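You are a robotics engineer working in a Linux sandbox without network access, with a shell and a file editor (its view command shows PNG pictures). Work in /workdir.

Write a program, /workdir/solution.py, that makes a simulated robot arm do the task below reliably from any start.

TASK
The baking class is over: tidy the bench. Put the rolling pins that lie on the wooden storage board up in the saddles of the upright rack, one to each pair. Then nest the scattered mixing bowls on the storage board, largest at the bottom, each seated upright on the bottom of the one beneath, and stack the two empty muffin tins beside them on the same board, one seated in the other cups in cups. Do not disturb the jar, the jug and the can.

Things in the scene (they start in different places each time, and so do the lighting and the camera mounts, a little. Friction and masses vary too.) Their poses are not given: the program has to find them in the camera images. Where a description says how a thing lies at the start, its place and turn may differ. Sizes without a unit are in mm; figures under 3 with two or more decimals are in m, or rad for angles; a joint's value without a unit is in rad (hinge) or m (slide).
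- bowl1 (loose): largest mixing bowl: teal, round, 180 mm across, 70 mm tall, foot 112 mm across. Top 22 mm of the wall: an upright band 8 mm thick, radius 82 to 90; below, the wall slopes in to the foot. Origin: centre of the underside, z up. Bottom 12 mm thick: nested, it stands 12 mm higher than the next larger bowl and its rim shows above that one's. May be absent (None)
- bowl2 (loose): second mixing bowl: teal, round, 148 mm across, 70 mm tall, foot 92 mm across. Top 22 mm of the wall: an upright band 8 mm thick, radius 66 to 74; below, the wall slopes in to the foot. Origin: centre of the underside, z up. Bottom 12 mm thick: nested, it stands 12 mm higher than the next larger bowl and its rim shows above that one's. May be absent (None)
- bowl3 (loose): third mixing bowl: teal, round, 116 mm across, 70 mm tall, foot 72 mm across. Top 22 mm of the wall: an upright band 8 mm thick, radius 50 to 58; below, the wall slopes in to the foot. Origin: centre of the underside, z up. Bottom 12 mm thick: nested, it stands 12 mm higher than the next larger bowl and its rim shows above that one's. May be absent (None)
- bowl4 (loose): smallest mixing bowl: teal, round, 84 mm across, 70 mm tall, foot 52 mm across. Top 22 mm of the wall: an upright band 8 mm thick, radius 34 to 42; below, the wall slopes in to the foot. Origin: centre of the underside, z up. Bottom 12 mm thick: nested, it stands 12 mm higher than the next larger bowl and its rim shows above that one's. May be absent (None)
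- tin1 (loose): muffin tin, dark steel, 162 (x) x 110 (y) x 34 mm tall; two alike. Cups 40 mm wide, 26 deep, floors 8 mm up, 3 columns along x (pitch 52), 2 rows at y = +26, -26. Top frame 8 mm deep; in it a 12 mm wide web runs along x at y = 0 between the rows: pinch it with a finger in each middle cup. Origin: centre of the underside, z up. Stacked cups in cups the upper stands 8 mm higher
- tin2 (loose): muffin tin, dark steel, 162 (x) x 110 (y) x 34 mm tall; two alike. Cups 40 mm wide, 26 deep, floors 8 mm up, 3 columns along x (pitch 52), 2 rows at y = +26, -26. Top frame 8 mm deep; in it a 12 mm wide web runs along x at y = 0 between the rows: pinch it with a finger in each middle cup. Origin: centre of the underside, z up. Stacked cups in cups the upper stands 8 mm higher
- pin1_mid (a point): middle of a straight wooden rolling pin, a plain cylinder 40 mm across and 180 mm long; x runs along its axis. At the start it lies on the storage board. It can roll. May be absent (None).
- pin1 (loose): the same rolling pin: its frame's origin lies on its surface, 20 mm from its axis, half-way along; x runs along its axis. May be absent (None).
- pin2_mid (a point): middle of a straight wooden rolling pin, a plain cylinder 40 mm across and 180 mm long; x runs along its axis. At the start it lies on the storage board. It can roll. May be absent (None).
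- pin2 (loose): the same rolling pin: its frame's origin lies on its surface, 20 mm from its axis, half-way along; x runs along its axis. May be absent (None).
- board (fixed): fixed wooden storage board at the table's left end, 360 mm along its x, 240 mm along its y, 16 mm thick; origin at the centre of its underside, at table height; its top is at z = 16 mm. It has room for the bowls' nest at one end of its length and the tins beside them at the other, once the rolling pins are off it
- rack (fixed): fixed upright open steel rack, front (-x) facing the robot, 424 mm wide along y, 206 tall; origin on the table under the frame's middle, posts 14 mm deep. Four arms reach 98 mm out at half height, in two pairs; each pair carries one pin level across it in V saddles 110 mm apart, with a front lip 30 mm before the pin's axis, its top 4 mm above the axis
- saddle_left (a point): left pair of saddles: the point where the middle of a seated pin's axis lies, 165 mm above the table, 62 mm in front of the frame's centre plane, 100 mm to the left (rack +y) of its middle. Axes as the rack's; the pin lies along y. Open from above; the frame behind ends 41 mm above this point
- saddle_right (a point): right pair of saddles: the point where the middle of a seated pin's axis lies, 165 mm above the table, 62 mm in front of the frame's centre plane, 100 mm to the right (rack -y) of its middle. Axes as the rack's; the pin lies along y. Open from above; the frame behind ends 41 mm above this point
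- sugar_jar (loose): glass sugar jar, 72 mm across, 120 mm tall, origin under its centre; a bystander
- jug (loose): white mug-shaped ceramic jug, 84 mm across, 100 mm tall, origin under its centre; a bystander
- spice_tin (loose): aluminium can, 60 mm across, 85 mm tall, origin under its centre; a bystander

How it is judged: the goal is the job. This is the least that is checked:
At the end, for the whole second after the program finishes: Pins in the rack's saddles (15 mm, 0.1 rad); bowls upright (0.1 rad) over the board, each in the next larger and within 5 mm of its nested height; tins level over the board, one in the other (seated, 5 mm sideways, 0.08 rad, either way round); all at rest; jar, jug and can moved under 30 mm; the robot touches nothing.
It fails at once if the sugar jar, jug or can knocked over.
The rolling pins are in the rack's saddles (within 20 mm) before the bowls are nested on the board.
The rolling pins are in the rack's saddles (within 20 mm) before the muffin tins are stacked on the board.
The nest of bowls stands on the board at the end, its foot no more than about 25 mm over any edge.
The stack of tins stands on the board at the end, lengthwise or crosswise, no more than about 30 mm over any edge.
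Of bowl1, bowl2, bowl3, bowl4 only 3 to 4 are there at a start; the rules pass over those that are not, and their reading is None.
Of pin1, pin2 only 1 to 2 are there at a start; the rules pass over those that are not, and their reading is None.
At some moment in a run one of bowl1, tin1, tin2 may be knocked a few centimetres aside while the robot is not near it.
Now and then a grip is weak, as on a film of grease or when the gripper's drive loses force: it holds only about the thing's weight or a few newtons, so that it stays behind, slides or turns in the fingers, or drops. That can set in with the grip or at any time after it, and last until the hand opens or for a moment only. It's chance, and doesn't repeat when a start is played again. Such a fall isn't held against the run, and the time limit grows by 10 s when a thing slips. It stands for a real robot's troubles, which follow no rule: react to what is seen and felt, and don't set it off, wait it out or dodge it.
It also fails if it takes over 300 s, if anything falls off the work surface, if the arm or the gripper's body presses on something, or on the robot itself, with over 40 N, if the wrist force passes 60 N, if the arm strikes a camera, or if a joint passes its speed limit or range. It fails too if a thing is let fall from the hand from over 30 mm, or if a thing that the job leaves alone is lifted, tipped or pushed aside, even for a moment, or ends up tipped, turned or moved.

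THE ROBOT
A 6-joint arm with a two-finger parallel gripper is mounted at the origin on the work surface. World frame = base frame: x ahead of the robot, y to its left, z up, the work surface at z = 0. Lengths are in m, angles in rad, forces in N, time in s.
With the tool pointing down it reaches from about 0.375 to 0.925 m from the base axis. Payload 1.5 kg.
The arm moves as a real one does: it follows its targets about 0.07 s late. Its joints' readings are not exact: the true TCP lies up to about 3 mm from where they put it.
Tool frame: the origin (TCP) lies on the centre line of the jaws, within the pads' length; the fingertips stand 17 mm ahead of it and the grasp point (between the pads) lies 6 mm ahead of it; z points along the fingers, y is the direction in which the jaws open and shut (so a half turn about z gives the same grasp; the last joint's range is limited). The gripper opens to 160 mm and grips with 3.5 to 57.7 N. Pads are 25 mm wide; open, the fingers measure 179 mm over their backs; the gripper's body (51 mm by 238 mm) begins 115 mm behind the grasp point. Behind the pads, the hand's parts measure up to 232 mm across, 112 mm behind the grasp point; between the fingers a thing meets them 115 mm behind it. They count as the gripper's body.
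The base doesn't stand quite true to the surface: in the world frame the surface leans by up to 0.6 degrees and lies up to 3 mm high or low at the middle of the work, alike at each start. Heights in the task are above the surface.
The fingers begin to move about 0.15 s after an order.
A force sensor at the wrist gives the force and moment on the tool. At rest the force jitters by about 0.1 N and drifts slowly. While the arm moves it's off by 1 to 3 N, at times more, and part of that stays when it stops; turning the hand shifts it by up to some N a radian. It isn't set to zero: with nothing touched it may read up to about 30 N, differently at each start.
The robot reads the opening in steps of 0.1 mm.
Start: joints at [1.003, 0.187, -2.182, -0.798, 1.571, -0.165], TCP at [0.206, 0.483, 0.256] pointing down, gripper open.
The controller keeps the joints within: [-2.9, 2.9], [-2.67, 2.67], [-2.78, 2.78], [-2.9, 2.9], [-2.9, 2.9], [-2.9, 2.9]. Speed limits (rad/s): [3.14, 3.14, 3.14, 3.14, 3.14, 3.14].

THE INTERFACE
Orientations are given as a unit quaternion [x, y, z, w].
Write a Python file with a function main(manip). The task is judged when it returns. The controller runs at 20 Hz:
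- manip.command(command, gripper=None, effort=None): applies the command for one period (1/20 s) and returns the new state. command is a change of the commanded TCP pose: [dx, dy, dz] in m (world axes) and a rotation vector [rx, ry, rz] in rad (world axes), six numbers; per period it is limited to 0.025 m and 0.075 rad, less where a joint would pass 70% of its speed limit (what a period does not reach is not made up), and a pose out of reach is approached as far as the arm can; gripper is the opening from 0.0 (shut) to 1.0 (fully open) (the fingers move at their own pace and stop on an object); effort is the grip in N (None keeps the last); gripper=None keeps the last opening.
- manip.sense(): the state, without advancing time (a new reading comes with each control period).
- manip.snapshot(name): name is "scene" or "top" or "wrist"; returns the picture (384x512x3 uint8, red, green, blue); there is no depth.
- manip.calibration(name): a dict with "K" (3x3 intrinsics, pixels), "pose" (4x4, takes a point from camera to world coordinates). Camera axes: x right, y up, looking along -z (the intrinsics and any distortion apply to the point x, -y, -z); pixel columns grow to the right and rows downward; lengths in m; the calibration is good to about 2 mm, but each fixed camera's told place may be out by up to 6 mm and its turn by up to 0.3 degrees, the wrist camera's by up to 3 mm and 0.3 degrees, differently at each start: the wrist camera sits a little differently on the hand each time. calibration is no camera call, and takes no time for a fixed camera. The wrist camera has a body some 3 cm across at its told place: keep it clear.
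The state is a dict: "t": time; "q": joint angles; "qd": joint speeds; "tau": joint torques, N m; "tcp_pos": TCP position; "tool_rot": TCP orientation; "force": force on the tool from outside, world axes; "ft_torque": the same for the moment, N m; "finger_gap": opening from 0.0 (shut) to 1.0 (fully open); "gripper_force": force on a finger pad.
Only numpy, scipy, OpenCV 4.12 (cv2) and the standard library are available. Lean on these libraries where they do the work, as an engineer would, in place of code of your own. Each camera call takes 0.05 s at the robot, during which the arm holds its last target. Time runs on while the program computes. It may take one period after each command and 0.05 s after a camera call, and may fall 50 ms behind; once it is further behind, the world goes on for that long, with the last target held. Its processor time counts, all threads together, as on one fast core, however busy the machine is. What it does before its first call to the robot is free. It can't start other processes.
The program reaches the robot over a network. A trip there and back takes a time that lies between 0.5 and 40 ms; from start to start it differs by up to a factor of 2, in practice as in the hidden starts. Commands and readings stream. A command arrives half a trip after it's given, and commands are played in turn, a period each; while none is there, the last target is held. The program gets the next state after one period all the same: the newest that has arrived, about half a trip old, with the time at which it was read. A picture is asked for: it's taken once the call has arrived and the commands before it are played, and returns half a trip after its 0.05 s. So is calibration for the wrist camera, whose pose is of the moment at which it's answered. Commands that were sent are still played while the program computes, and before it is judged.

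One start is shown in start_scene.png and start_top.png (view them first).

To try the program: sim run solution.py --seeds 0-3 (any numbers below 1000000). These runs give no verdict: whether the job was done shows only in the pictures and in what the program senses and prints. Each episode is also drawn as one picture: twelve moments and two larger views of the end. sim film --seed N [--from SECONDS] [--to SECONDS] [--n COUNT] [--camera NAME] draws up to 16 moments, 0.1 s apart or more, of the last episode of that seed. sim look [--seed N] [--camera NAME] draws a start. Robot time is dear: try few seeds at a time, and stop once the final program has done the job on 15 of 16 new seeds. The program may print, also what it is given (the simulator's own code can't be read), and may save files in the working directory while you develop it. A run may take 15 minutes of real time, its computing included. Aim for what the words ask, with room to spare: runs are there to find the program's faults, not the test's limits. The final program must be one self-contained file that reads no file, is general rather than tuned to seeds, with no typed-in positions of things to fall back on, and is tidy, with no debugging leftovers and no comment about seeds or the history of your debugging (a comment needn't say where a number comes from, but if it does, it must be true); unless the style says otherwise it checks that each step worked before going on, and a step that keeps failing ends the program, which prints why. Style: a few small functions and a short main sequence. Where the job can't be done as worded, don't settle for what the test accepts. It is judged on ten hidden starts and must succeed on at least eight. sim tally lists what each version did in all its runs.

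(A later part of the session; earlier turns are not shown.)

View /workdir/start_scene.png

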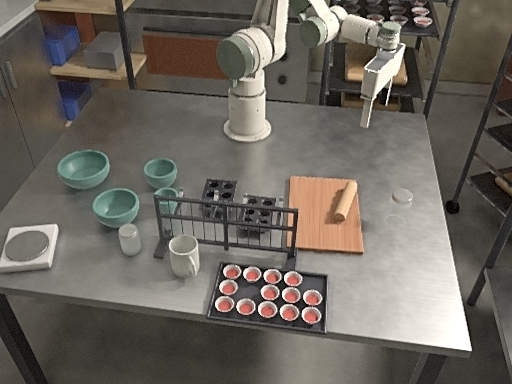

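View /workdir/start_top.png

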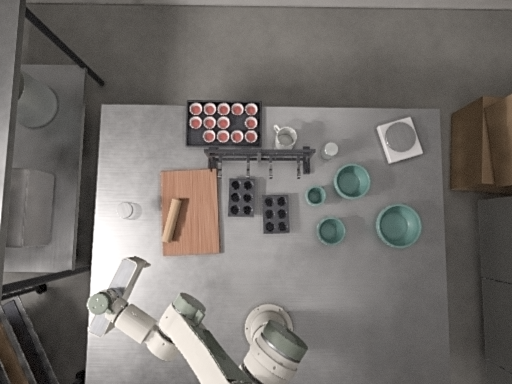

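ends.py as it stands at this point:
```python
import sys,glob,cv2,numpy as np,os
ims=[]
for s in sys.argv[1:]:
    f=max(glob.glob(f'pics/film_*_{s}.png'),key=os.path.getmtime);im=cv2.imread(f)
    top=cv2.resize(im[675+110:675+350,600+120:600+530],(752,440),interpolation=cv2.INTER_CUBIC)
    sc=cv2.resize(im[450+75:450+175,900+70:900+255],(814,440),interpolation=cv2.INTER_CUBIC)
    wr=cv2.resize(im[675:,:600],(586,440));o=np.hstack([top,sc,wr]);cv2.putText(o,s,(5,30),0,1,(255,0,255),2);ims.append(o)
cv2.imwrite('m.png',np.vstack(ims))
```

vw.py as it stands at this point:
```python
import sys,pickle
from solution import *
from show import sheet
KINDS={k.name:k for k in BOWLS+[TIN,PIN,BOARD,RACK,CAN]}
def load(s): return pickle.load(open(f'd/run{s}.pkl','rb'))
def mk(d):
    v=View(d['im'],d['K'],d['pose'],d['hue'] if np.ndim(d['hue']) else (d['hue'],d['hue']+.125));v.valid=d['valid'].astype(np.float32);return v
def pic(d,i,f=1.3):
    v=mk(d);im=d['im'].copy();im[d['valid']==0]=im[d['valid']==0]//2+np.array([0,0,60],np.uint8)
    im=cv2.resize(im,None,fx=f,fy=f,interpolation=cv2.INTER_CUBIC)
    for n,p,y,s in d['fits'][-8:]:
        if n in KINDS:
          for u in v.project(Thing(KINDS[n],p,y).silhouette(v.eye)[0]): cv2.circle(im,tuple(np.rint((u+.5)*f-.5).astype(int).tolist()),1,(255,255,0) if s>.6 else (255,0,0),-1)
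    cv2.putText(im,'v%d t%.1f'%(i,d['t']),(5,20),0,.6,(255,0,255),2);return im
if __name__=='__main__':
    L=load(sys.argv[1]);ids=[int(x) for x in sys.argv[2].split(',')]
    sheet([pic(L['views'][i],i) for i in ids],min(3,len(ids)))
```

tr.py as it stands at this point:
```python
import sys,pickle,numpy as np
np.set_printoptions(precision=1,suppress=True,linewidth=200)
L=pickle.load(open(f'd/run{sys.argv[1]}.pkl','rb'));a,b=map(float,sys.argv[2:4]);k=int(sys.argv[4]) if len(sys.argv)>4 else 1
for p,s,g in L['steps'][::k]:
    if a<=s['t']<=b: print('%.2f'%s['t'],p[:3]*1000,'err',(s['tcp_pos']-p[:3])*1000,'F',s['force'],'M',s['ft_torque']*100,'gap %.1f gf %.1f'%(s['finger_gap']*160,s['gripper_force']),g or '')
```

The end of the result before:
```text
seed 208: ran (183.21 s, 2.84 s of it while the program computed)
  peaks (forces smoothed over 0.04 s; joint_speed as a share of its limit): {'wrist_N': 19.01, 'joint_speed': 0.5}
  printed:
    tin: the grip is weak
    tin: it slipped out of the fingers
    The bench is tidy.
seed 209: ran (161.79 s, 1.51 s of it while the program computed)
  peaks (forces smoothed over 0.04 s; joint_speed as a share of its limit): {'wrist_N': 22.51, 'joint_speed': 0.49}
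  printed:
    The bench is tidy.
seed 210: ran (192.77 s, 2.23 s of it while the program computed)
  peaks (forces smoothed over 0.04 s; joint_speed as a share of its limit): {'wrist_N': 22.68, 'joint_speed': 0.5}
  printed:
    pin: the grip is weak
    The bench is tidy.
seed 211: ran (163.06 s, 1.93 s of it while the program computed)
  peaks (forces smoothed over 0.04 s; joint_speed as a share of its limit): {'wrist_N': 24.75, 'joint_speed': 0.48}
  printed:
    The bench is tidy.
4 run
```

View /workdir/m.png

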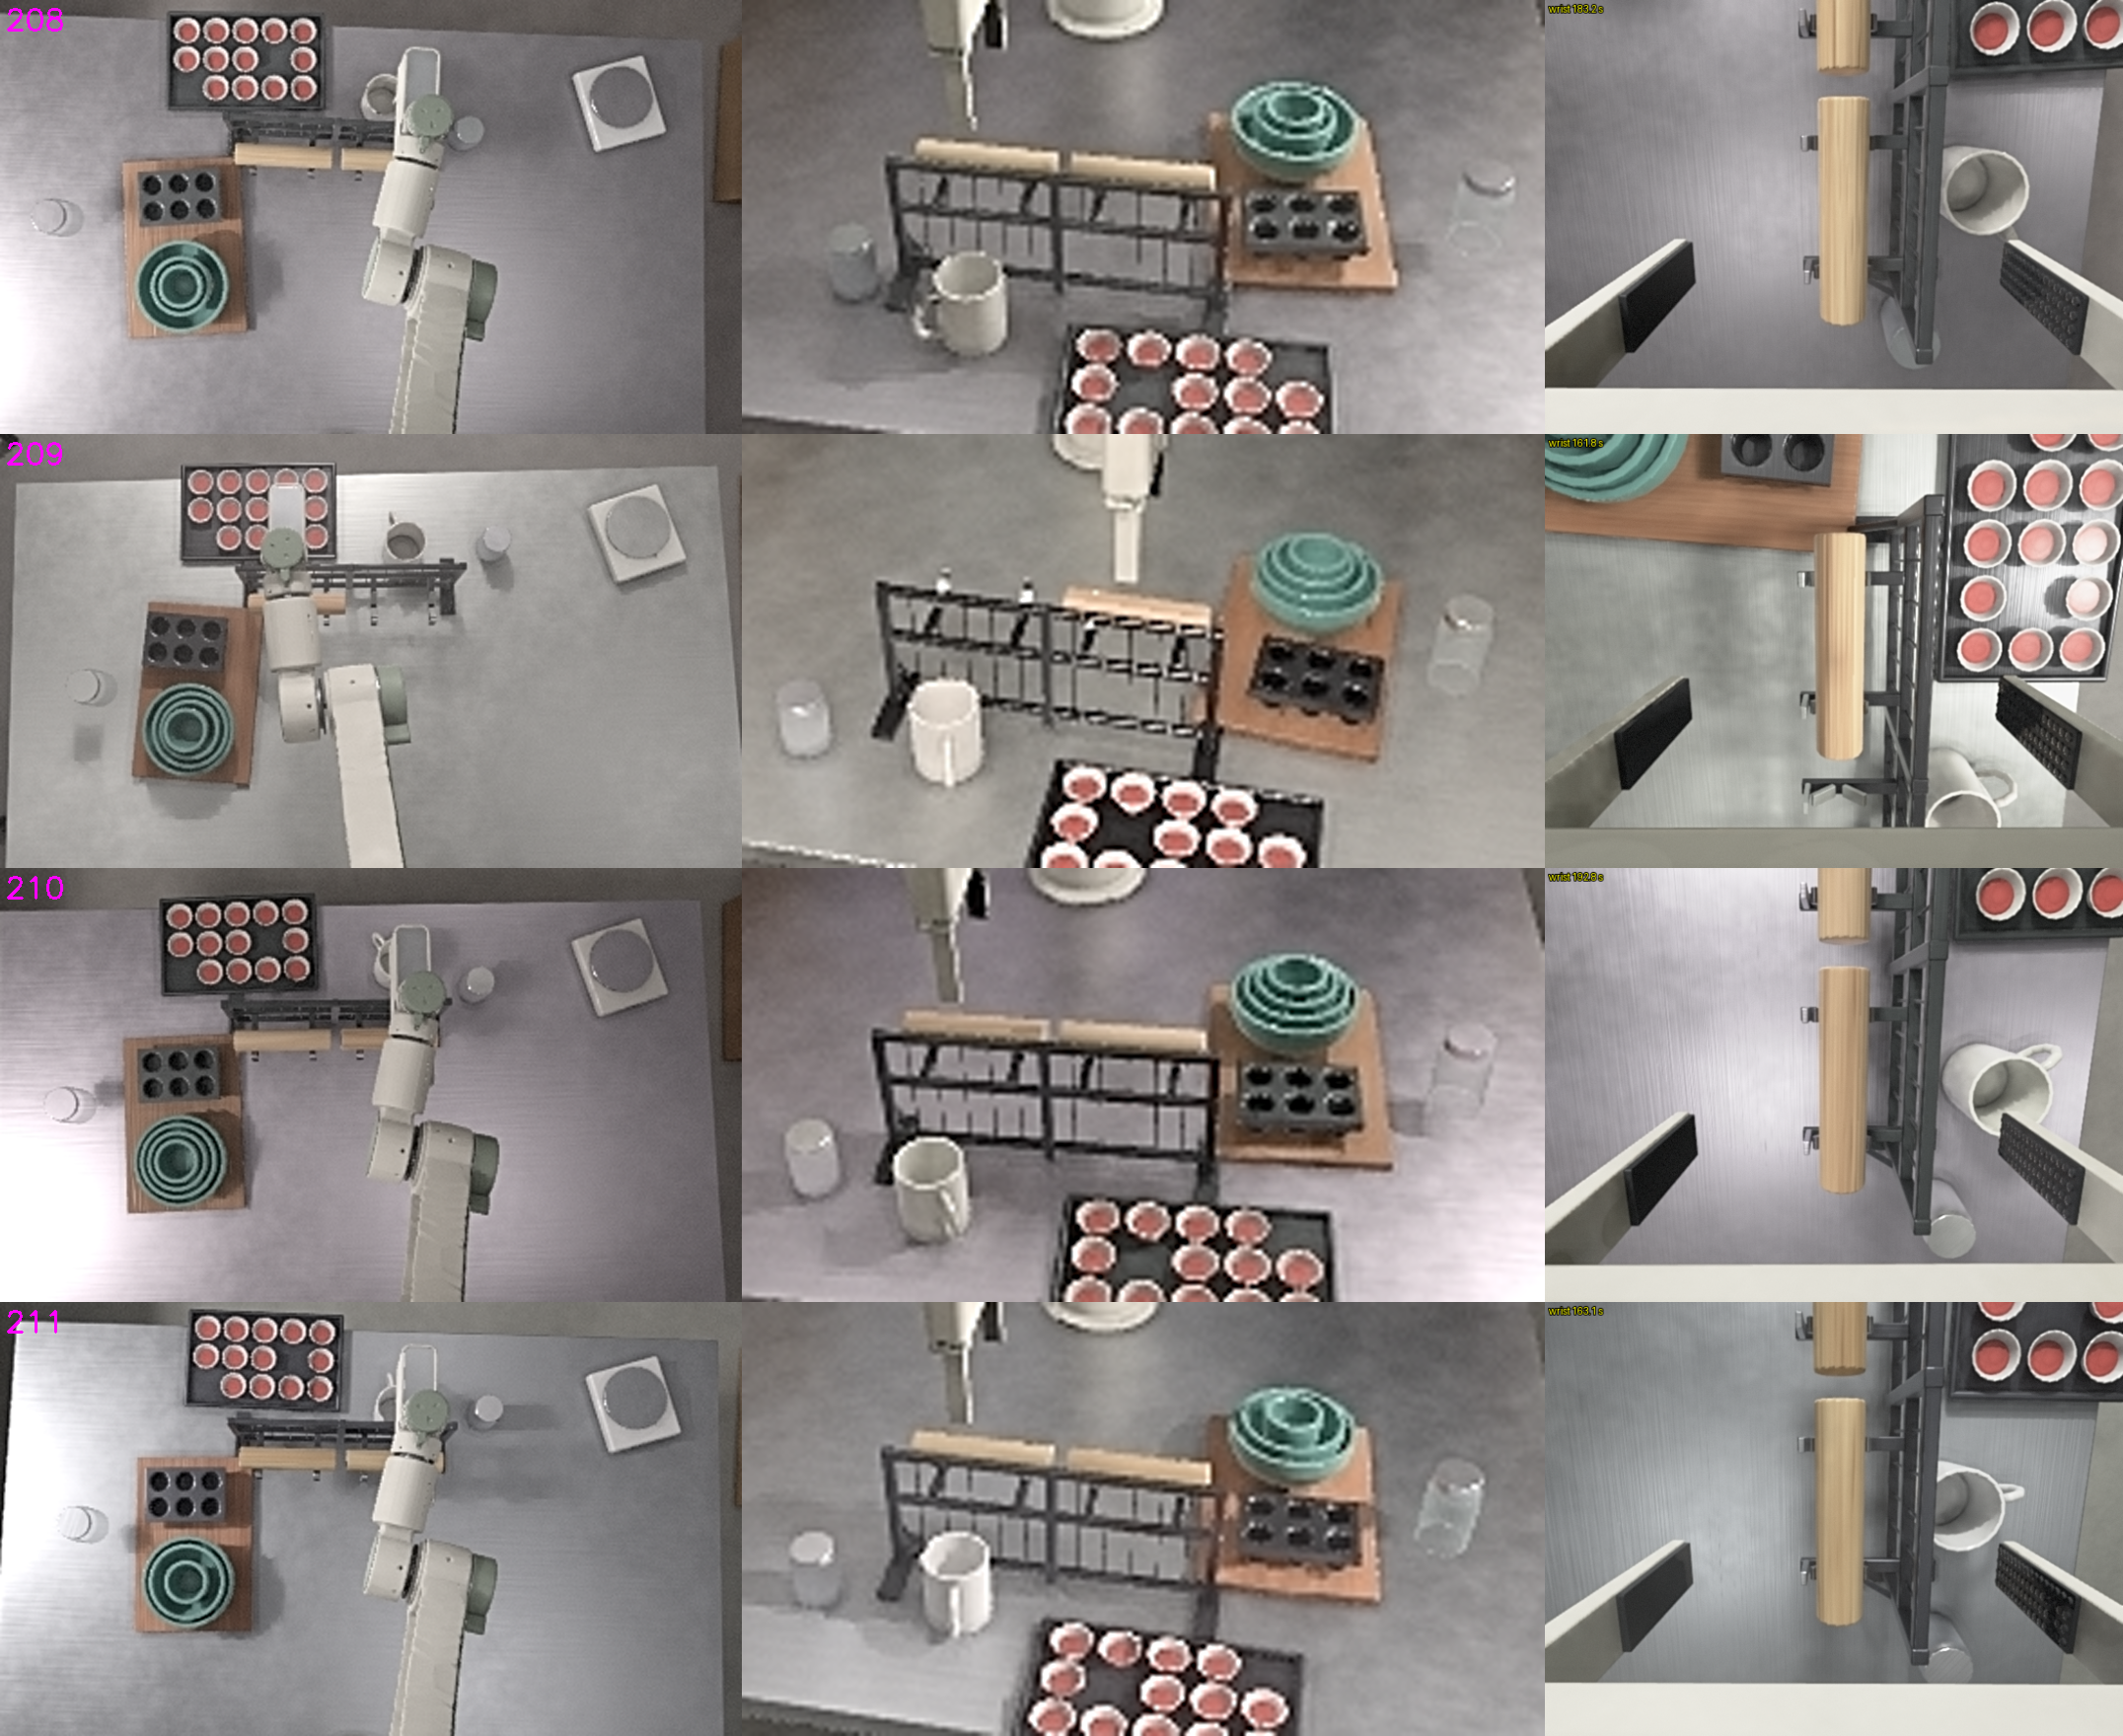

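```bash
cd /workdir && sim run solution.py --seeds 212-215 2>&1 | tee v4.txt | grep -v drawn; python3 ends.py 212 213 214 215; sim tally; md5sum solution.py
```

View /workdir/m.png

```text
seed 212: ran (196.53 s, 2.17 s of it while the program computed)
  peaks (forces smoothed over 0.04 s; joint_speed as a share of its limit): {'wrist_N': 21.9, 'joint_speed': 0.47}
  printed:
    The bench is tidy.
seed 213: ran (185.4 s, 1.85 s of it while the program computed)
  peaks (forces smoothed over 0.04 s; joint_speed as a share of its limit): {'wrist_N': 24.93, 'joint_speed': 0.49}
  printed:
    The bench is tidy.
seed 214: ran (174.01 s, 1.7 s of it while the program computed)
  peaks (forces smoothed over 0.04 s; joint_speed as a share of its limit): {'wrist_N': 18.02, 'joint_speed': 0.49}
  printed:
    pin: the grip is weak
    The bench is tidy.
seed 215: ran (152.18 s, 1.86 s of it while the program computed)
  peaks (forces smoothed over 0.04 s; joint_speed as a share of its limit): {'wrist_N': 20.67, 'joint_speed': 0.51}
  printed:
    bowl1: the grip is weak
    The bench is tidy.
4 run
versions 1-5: 35 runs
version 6, dev.py: 2 runs, on seeds 1-2; peak wrist force 24 N, highest fall 0 mm, largest shift of a thing to be left alone 0 mm
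version 7, dev.py: 2 runs, on seeds 1-2; peak wrist force 24 N, highest fall 1 mm, largest shift of a thing to be left alone 0 mm
version 8, dev.py: 4 runs, on seeds 7,11,22,25; peak wrist force 36 N, highest fall 0 mm, largest shift of a thing to be left alone 0 mm
version 9, dev.py: 4 runs, on seeds 7,11,22,25; peak wrist force 19 N, highest fall 0 mm, largest shift of a thing to be left alone 0 mm
version 10, dev.py: 4 runs, on seeds 7,100-102; peak wrist force 25 N, highest fall 0 mm, largest shift of a thing to be left alone 0 mm
version 11, dev.py: 1 runs, on seeds 7; peak wrist force 22 N, highest fall 1 mm, largest shift of a thing to be left alone 0 mm
version 12, dev.py: 1 runs, on seeds 103; peak wrist force 22 N, highest fall 0 mm, largest shift of a thing to be left alone 0 mm
version 13, probe2.py: 41 runs, on seeds 103,1000-1039; peak wrist force 2 N, highest fall 0 mm, largest shift of a thing to be left alone 0 mm
version 14, dev.py: 1 runs, on seeds 1032; peak wrist force 0 N, highest fall 0 mm, largest shift of a thing to be left alone 0 mm
version 15, dev.py: 1 runs, on seeds 1032; peak wrist force 21 N, highest fall 44 mm, largest shift of a thing to be left alone 0 mm
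version 16, dev.py: 4 runs, on seeds 103,1005,1029,1037; peak wrist force 20 N, highest fall 4 mm, largest shift of a thing to be left alone 2 mm
version 17, solution.py as it stands: 16 runs, on seeds 200-215; peak wrist force 26 N, highest fall 17 mm, largest shift of a thing to be left alone 0 mm
f5863f52662a9259edc79760b00473d6  solution.py
```

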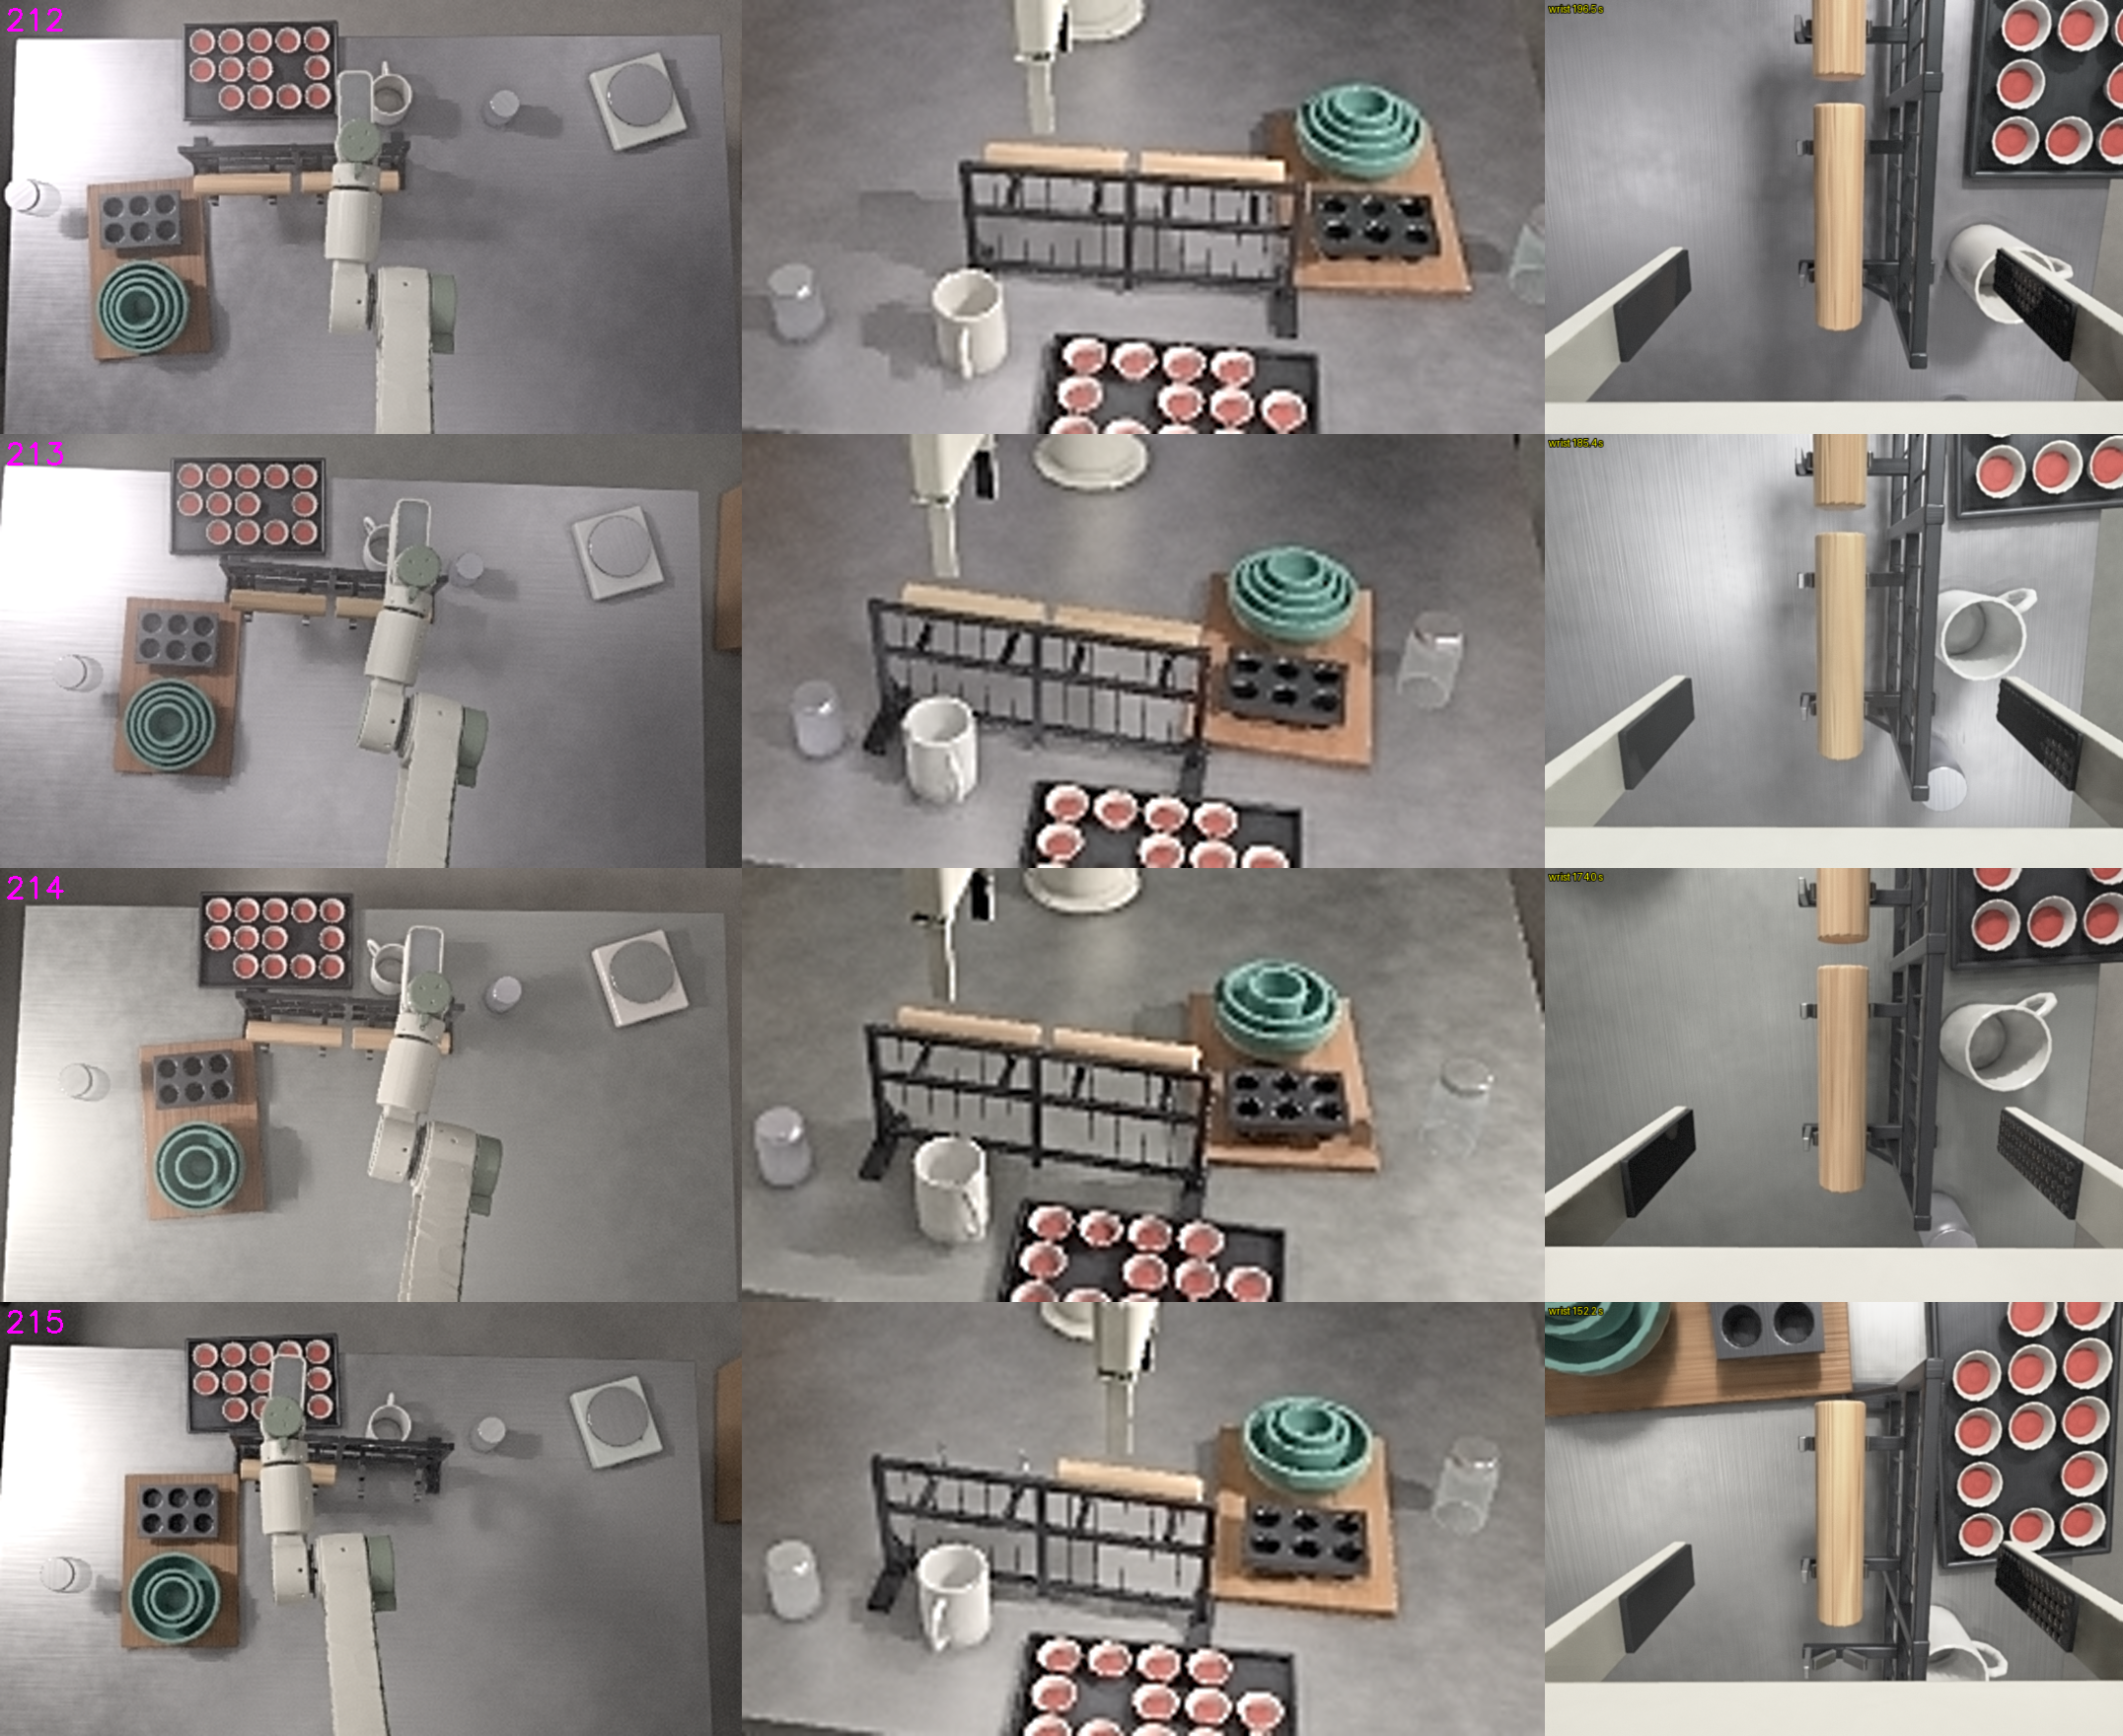

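```bash
cd /workdir && python3 - <<'E'
from vw import *
ims=[]
for s in (103,1005,1029,1037):
    L=load(s);tops=[v for v in L['views'] if v['pose'][2,3]>1.2];a,b=tops[0]['im'],tops[-1]['im']
    d=np.clip(128+4*(b.astype(float)-a),0,255).astype(np.uint8)
    ims+=[a[90:250,100:400],d[90:250,100:400]]
sheet(ims,2,3)
E
grep -ho "'can[^']*'" d/log103.txt d/log1005.txt d/log1029.txt d/log1037.txt
```

View /workdir/m.png

```text
'can [ 744.6 -215.1    0. ] yaw 0.000 s 0.00'
'can [ 782.5 -256.6    0. ] yaw 0.000 s 0.00'
'can [ 707.4 -271.6    0. ] yaw 0.000 s 0.00'
'can [ 694.8 -285.3    0. ] yaw 0.000 s 0.00'
```

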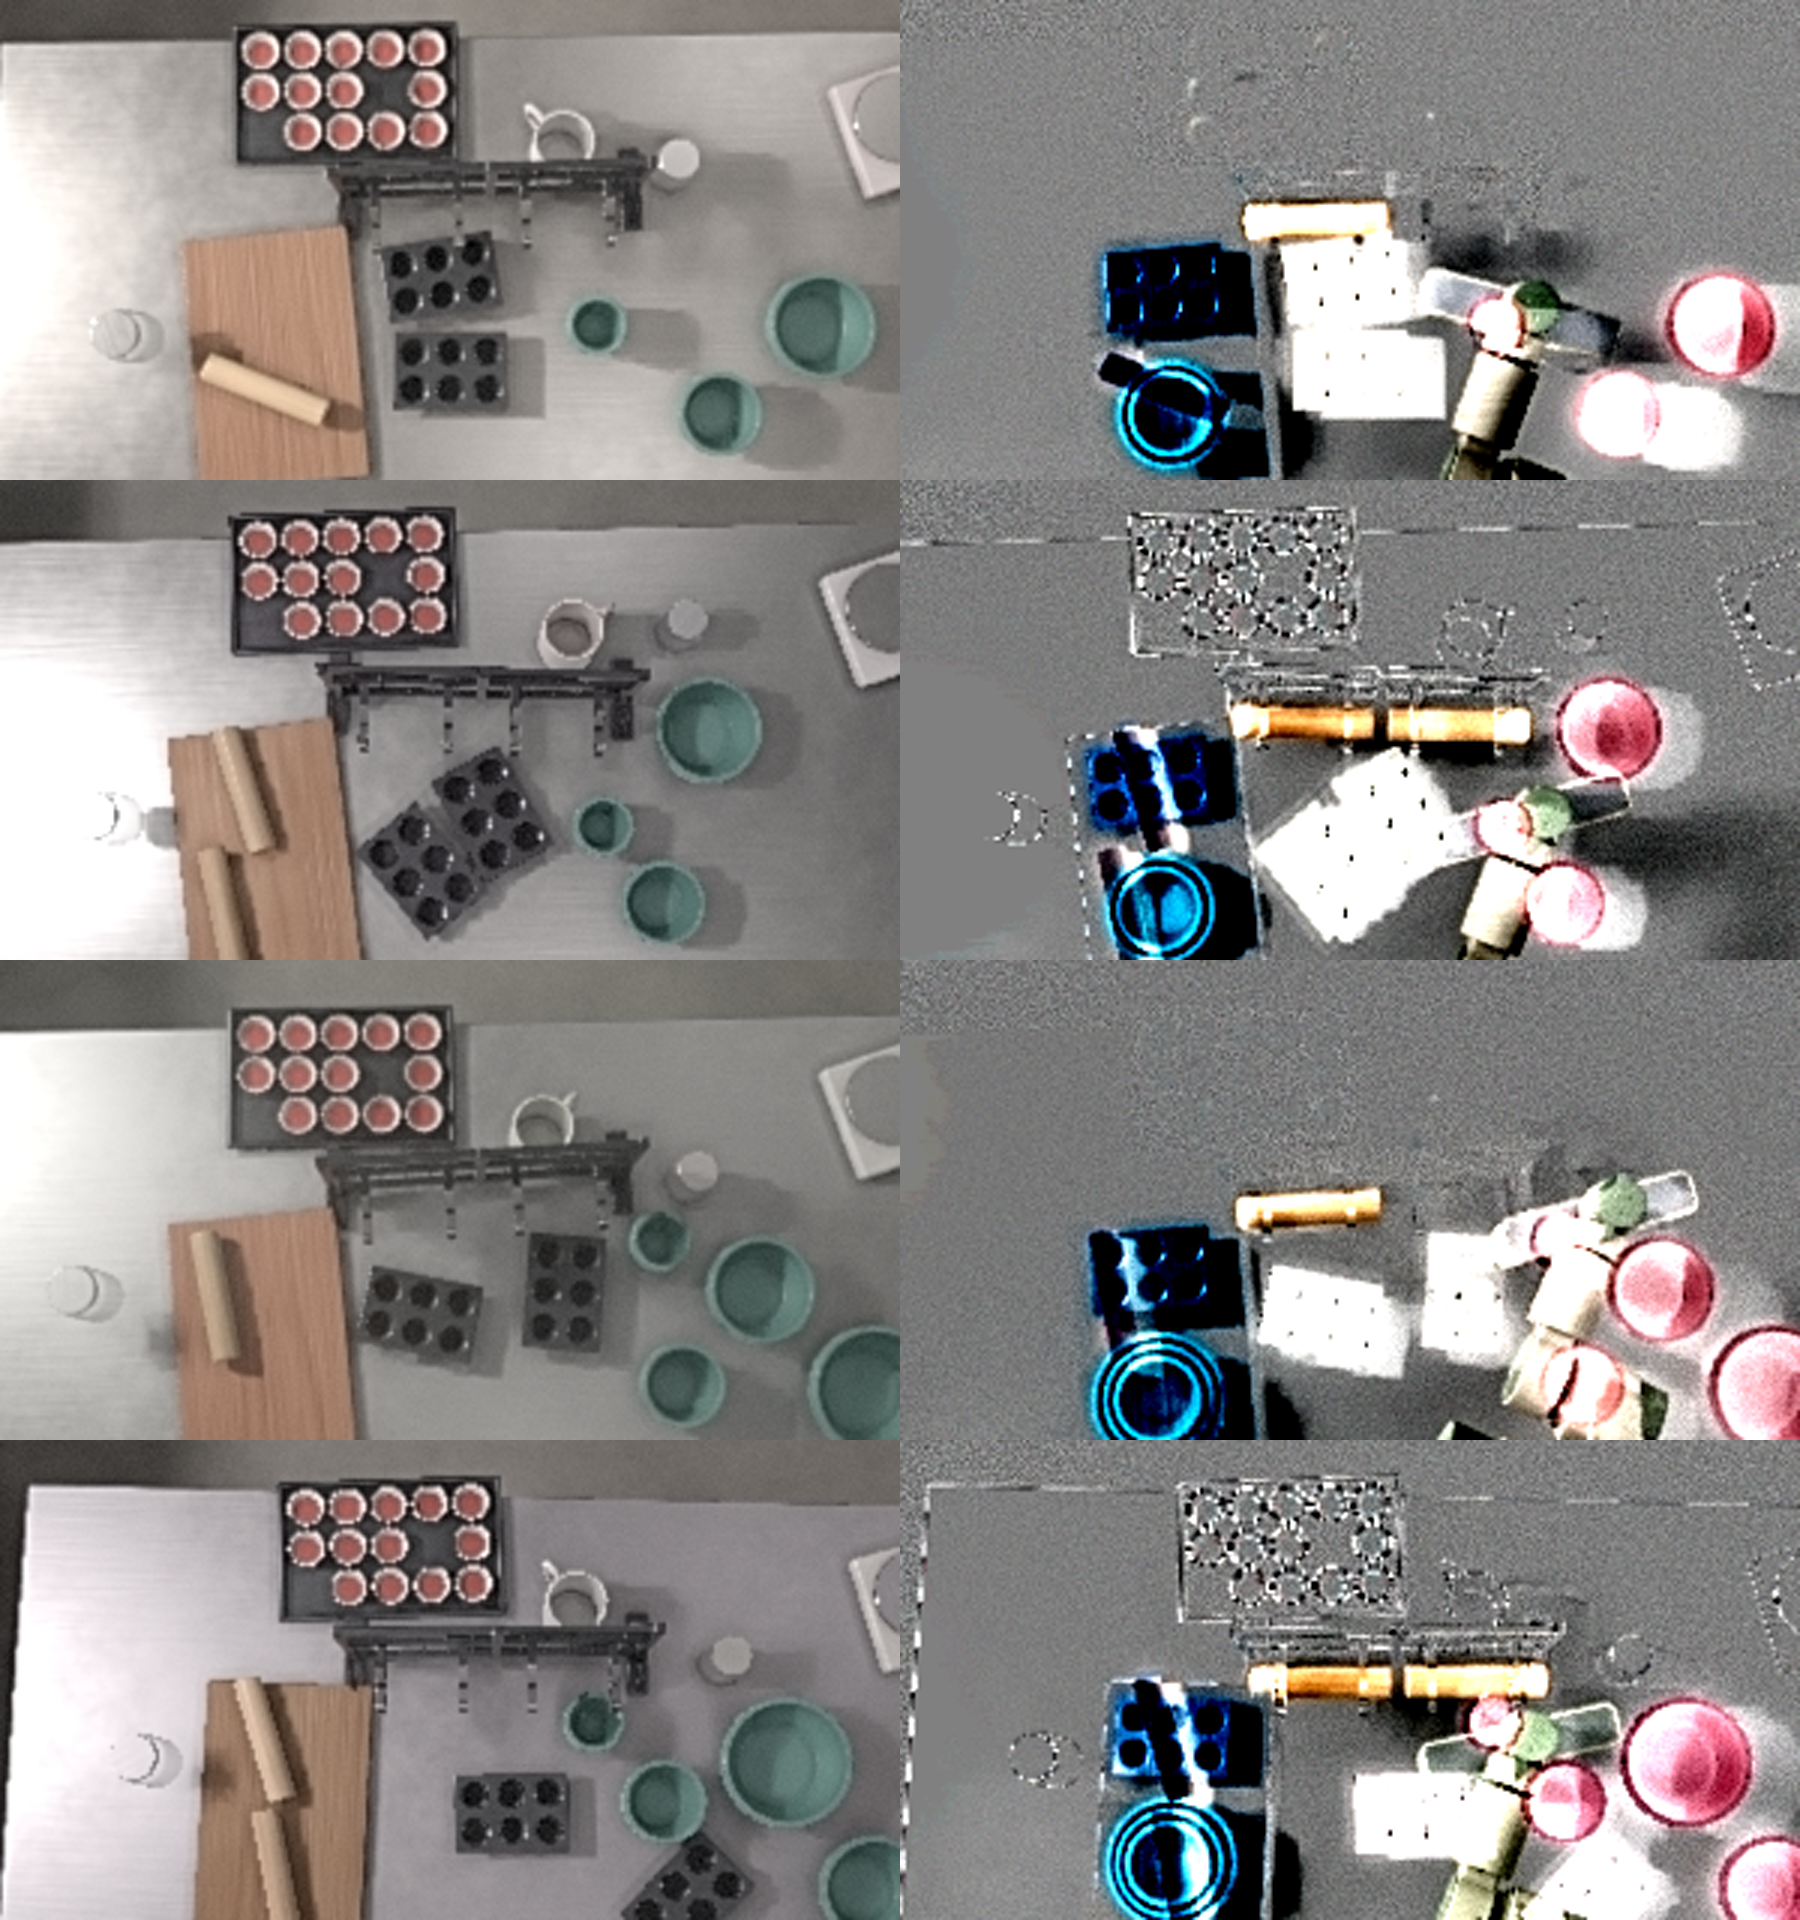

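```bash
cd /workdir && python3 - <<'E'
from vw import *
import re
np.set_printoptions(precision=1,suppress=True,linewidth=200)
for s in (103,1005,1029,1037):
    L=load(s);log=open(f'd/log{s}.txt').read()
    g=lambda n,k=0:np.array(re.findall(n+r" \[([^\]]*)\]",log)[k].split(),float)/1000
    shift=(np.array(re.search(r"align_cameras.*board board \[([^\]]*)\]",log)[1].split(),float)/1000-g("'board"))*(1,1,0)
    can=Thing(CAN,g("'can")+shift);tops=[v for v in L['views'] if v['pose'][2,3]>1.2]
    print(s,'can by top views',[((f.pos-shift*(i>1))[:2]*1000).round(1).tolist()+[round(float(f.score),1)] for i,f in enumerate(refine(mk(v),Thing(CAN,g("'can")+shift*(i>1))) for i,v in enumerate(tops))])
    c=[]
    for p,st,_ in L['steps']:
        w=np.vstack(hand_parts(st['finger_gap']*.16))@Rotation.from_quat(st['tool_rot']).as_matrix().T+st['tcp_pos'];c.append((can.distance(w).min()*1000,st['t'],*(st['tcp_pos']*1000),p[3],st['finger_gap']*160))
    c=np.array(c);print('  closest',c[c[:,0].argmin()])
    print('  ',re.findall(r'follow_knocks (.*) cpu',log)[:6])
E
```

```text
103 can by top views [[744.0, -215.6, 1.0], [743.9, -215.6, 1.0], [743.9, -215.6, 1.0], [743.9, -215.6, 1.0], [744.0, -215.6, 1.0], [744.0, -215.6, 1.0], [743.9, -215.6, 1.0], [743.9, -215.6, 1.0]]
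  closest [ 152.9  109.5  489.7 -261.3  169.5   -1.4  148.7]
   ['[[459.0, 94.0], [605.0, 69.0], [514.0, -416.0]]', '[[459.0, 93.0], [605.0, 69.0], [514.0, -416.0]]', '[[577.0, 352.0], [500.0, 89.0], [514.0, -416.0]]', '[[577.0, 352.0], [578.0, 352.0], [514.0, -424.0]]', '[[577.0, 352.0], [578.0, 352.0], [403.0, 335.0]]', '[[577.0, 352.0], [578.0, 352.0], [403.0, 335.0]]']
1005 can by top views [[783.3, -257.8, 0.9], [783.0, -257.7, 0.9], [782.3, -257.4, 1.0], [781.5, -257.6, 1.0], [781.6, -257.0, 1.0], [781.8, -257.3, 1.0], [781.9, -257.5, 1.0], [779.1, -257.8, 0.9], [778.6, -258.2, 0.8]]
  closest [  29.   106.3  639.  -280.2  100.9    1.6  160.1]
   ['[[454.0, 129.0], [532.0, 27.0], [638.0, -274.0]]', '[[454.0, 129.0], [532.0, 27.0], [638.0, -274.0]]', '[[453.0, 126.0], [532.0, 27.0], [638.0, -274.0]]', '[[582.0, 361.0], [531.0, 25.0], [638.0, -274.0]]', '[[582.0, 361.0], [584.0, 362.0], [639.0, -280.0]]', '[[582.0, 361.0], [584.0, 362.0], [408.0, 343.0]]']
1029 can by top views [[707.2, -270.5, 1.0], [707.2, -270.5, 1.0], [707.3, -270.4, 1.0], [707.1, -270.6, 1.0], [707.2, -270.5, 1.0], [707.4, -270.5, 1.0], [706.7, -270.6, 0.9], [707.1, -270.3, 1.0], [705.7, -270.2, 0.7]]
  closest [  29.9  154.2  612.4 -207.1   77.5    0.3  106. ]
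   ['[[547.0, -74.0], [522.0, 131.0], [397.0, -491.0]]', '[[547.0, -73.0], [522.0, 131.0], [397.0, -491.0]]', '[[586.0, 362.0], [520.0, 132.0], [397.0, -491.0]]', '[[586.0, 362.0], [587.0, 362.0], [397.0, -496.0]]', '[[586.0, 362.0], [587.0, 362.0], [410.0, 346.0]]', '[[586.0, 362.0], [587.0, 362.0], [410.0, 346.0]]']
1037 can by top views [[697.9, -284.1, 1.0], [697.9, -283.9, 1.0], [697.0, -282.8, 1.0], [696.9, -283.0, 1.0], [697.1, -283.1, 1.0], [697.1, -283.2, 1.0], [699.1, -282.1, 1.0], [699.4, -281.7, 0.9], [699.0, -282.2, 1.0], [698.8, -281.9, 1.0]]
  closest [ 101.5  109.3  505.5 -313.7   73.2   -1.6   30. ]
   ['[[369.0, -229.0], [483.0, 19.0], [592.0, -310.0]]', '[[369.0, -229.0], [483.0, 19.0], [592.0, -310.0]]', '[[369.0, -229.0], [484.0, 18.0], [592.0, -310.0]]', '[[368.0, -232.0], [577.0, 358.0], [592.0, -310.0]]', '[[579.0, 358.0], [577.0, 358.0], [592.0, -314.0]]', '[[579.0, 358.0], [577.0, 358.0], [403.0, 346.0]]']
```

```bash
cd /workdir && grep -E "read_layout|align" d/log1037.txt; grep -E "bowl1" d/log1037.txt | sed -n 2,12p; grep -E "^ +1(0[7-9]|1[01])\.[0-9] (plan|take)" d/log1037.txt; python3 tr.py 1037 108.8 112 2; python3 - <<'E'
from vw import *
L=load(1037);ids=[i for i,v in enumerate(L['views']) if 100<v['t']<112];print(ids)
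sheet([pic(L['views'][i],i) for i in ids[-4:]],2)
E
```

View /workdir/m.png

```text
       0.0 read_layout ['board [472.2 337.6   0. ] yaw -0.012 s 1.00', 'rack [702.1  39.3   0. ] yaw 0.038 s 0.80', 'pin [569.3 363.3  16. ] yaw 0.344 s 0.91', 'pin [382.6 337.1  16. ] yaw 0.234 s 0.95', 'tin [ 359.8 -237.5    0. ] yaw -0.737 s 0.99', 'tin [473.6  11.1   0. ] yaw -1.524 s 0.89', 'bowl1 [ 553.3 -363.3    0. ] yaw 0.000 s 1.00', 'bowl2 [ 381.6 -484.1    0. ] yaw 0.000 s 1.00', 'bowl3 [ 494.2 -195.4    0. ] yaw 0.000 s 1.00', 'bowl4 [600.  -96.4   0. ] yaw 0.000 s 1.00', 'can [ 694.8 -285.3    0. ] yaw 0.000 s 0.00', "jar's side [472.2 337.6   0. ] yaw -0.012 s 1.00"] cpu 2.60
       7.7 align_cameras mount [  71.    -5.5 -181.8] board board [481.7 345.8  -5. ] yaw 0.000 s 1.00 cpu 0.48
      33.8    v8 bowl1 [ 579.7 -324.9    1.3] yaw 0.000 s 0.32 d [16.9 30.1  0. ]
     102.2 choose_grip bowl1 [ 505.6 -309.9   73.3] yaw -1.57 lean -0.00 open 30 cost 0.10 cpu 0.01
     105.3    v30 bowl1 [ 592.1 -314.1    1.5] yaw 0.000 s 1.00 d [ 0.6 -1.2  0.1]
     105.3    v30 bowl1 [ 592.2 -314.1    1.3] yaw 0.000 s 1.00 d [0. 0. 0.]
     105.3 choose_grip bowl1 [ 506.2 -314.1   73.3] yaw -1.57 lean -0.00 open 30 cost 0.10 cpu 0.01
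     107.4    v31 bowl1 [ 591.6 -313.7    1.3] yaw 0.000 s 1.00 d [-0.5  0.4  0. ]
     110.6    v32 bowl1 [ 588.9 -306.4   13.2] yaw 0.000 s 0.97 d [-2.2  7.   0. ]
     116.5    v34 bowl1 [402.3 345.8  33.2] yaw 1.271 s 0.97 d [0. 0. 0.]
     121.7    v35 bowl1 [403.2 346.8  10.7] yaw 1.271 s 1.00 d [-1.5  1.  -1.9]
     121.7    v35 bowl1 [403.3 346.4  12.5] yaw 1.271 s 1.00 d [ 0.1 -0.3  0. ]
     136.2    v41 bowl1 [401.6 345.5  12.5] yaw 1.271 s 0.78 d [-1.7 -1.   0. ]
     109.8 take_hold gap 8.0 F 44.9 cpu 0.01
     110.6 plan_route [[506, -314, 164, -90], [440, -150, 164, -90], [384, 264, 164, -17], [384, 264, 105, -17]] cpu 0.66
108.86 [ 505.6 -313.7   79.1] err [-0.  -0.1  2. ] F [-11.8   2.2   8. ] M [-10.7   5.9 -17.7] gap 30.0 gf 0.0 
108.96 [ 505.6 -313.7   76.8] err [-0.  -0.1  2. ] F [-12.2   2.5   8.2] M [-10.9   5.2 -17.6] gap 30.0 gf 0.0 
109.06 [ 505.6 -313.7   74.9] err [-0.  -0.   1.7] F [-11.8   2.4   8.3] M [-10.3   5.6 -16.8] gap 30.0 gf 0.0 
109.16 [ 505.6 -313.7   73.7] err [-0.1  0.   0.8] F [-11.4   2.5   8.1] M [-11.8   5.5 -18. ] gap 30.0 gf 0.0 
109.26 [ 505.6 -313.7   73.4] err [-0.2  0.1  0. ] F [-11.9   2.5   8.2] M [-11.3   5.4 -16.3] gap 30.0 gf 0.0 
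109.36 [ 505.6 -313.7   73.3] err [-0.1 -0.  -0.1] F [-11.8   2.5   8.2] M [-10.9   5.8 -15.7] gap 30.0 gf 0.0 
109.46 [ 505.6 -313.7   73.3] err [-0.  -0.1 -0. ] F [-11.8   2.6   8.1] M [-11.2   4.9 -16.8] gap 30.0 gf 0.0 {'gripper': 0.0, 'effort': 45}
109.56 [ 505.6 -313.7   73.3] err [-0. -0. -0.] F [-11.6   2.5   8.2] M [-11.3   4.  -17.2] gap 28.6 gf 0.0 {'gripper': 0.0, 'effort': 45}
109.66 [ 505.6 -313.7   73.3] err [-0.1 -0.  -0. ] F [-11.8   2.5   8.1] M [-13.3   2.5 -17.2] gap 12.9 gf 0.2 
109.76 [ 505.6 -313.7   73.3] err [ 0.8 -0.4  0.8] F [-12.    2.3  10.3] M [-14.8 -18.2 -18. ] gap 7.8 gf 44.8 
109.86 [ 505.6 -313.7   73.3] err [ 0.7 -0.4  0.6] F [-11.9   2.5   9.9] M [ -8.6 -25.9 -13.8] gap 7.8 gf 44.8 
109.96 [ 505.6 -313.7   76. ] err [ 0.5  0.  -2.3] F [-11.    2.4   9. ] M [-21.6 -46.5 -22.7] gap 8.0 gf 44.8 
110.06 [ 505.6 -313.7   78.7] err [ 0.2  0.2 -2.9] F [-11.1   2.3   8.4] M [-15.5 -27.4 -19.1] gap 7.8 gf 44.6 
110.16 [ 505.6 -313.7   81.3] err [-0.6  0.1 -3. ] F [-11.9   2.3   6.8] M [-13.6   9.7 -16.6] gap 7.7 gf 44.5 
110.26 [ 505.6 -313.7   84. ] err [-1.   0.4 -3.2] F [-12.    2.2   5.6] M [-15.7  25.5 -18.1] gap 7.7 gf 44.8 
110.36 [ 505.6 -313.7   85.3] err [-0.9  0.2 -1.7] F [-11.7   2.4   5.8] M [-11.1  20.9 -17.7] gap 7.7 gf 44.8 
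110.46 [ 505.6 -313.7   85.3] err [-0.1 -0.1  0.5] F [-11.5   2.4   6.9] M [-14.1  13.5 -17.8] gap 7.7 gf 44.8 
111.12 [ 505.6 -313.7   85.5] err [-0.3  0.1 -0.4] F [-11.8   2.6   5.8] M [-11.3  22.7 -16.8] gap 7.7 gf 44.8 
111.22 [ 505.6 -313.7   88.5] err [-0.2  0.1 -3.3] F [-11.7   2.5   5.6] M [-13.3  20.9 -17.6] gap 7.7 gf 44.8 
111.33 [ 505.6 -313.7   98.4] err [ -1.2   0.8 -11.2] F [-12.1   2.3   4.2] M [-15.9  22.5 -18.4] gap 7.7 gf 44.8 
111.42 [ 505.6 -313.7  115. ] err [ -1.6   1.2 -17.8] F [-11.9   3.    4.4] M [ -9.7  26.6 -16.5] gap 7.7 gf 44.8 
111.53 [ 505.6 -313.7  134.3] err [ -0.8   0.6 -18.8] F [-12.1   2.4   5.5] M [-12.   23.  -16.5] gap 7.7 gf 44.8 
111.62 [ 505.6 -313.7  151. ] err [  0.   -0.  -14.6] F [-11.7   3.    6.6] M [-11.5  21.8 -17. ] gap 7.7 gf 44.8 
111.72 [ 505.6 -313.7  160.8] err [ 0.9 -0.7 -6.3] F [-11.8   2.6   7.6] M [-12.3  19.8 -16.6] gap 7.7 gf 44.8 
111.83 [ 505.6 -313.7  163.8] err [ 1.3 -1.   1. ] F [-11.7   2.3   7.7] M [-12.6  18.9 -16.7] gap 7.7 gf 44.8 
111.92 [ 505.6 -313.5  164. ] err [ 0.5 -0.5  1.6] F [-11.6   2.4   6.7] M [-13.8  19.8 -16.9] gap 7.7 gf 44.8 
[29, 30, 31, 32, 33]
```

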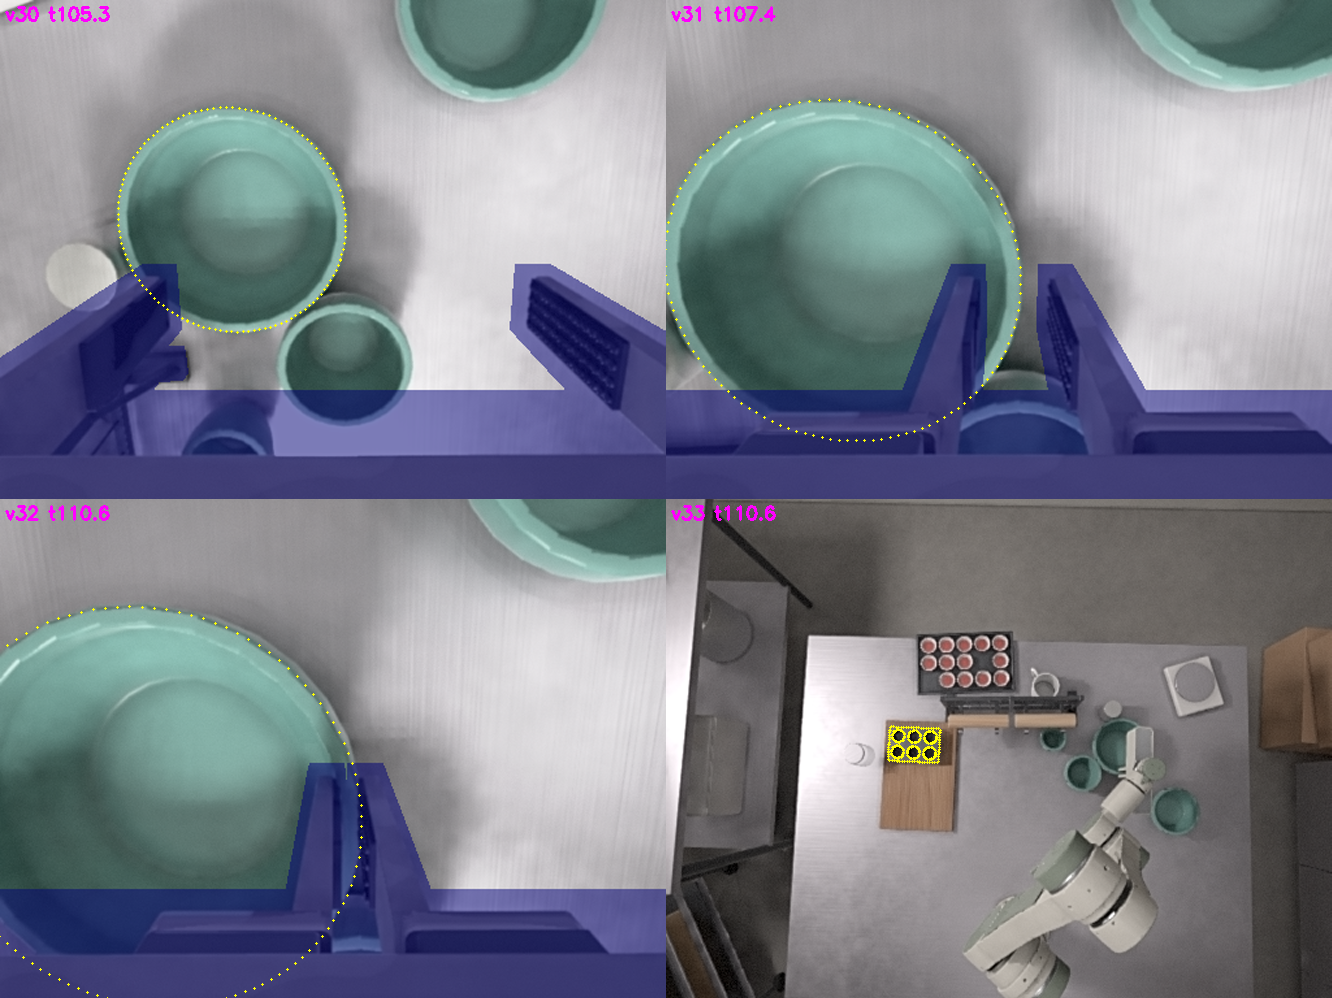

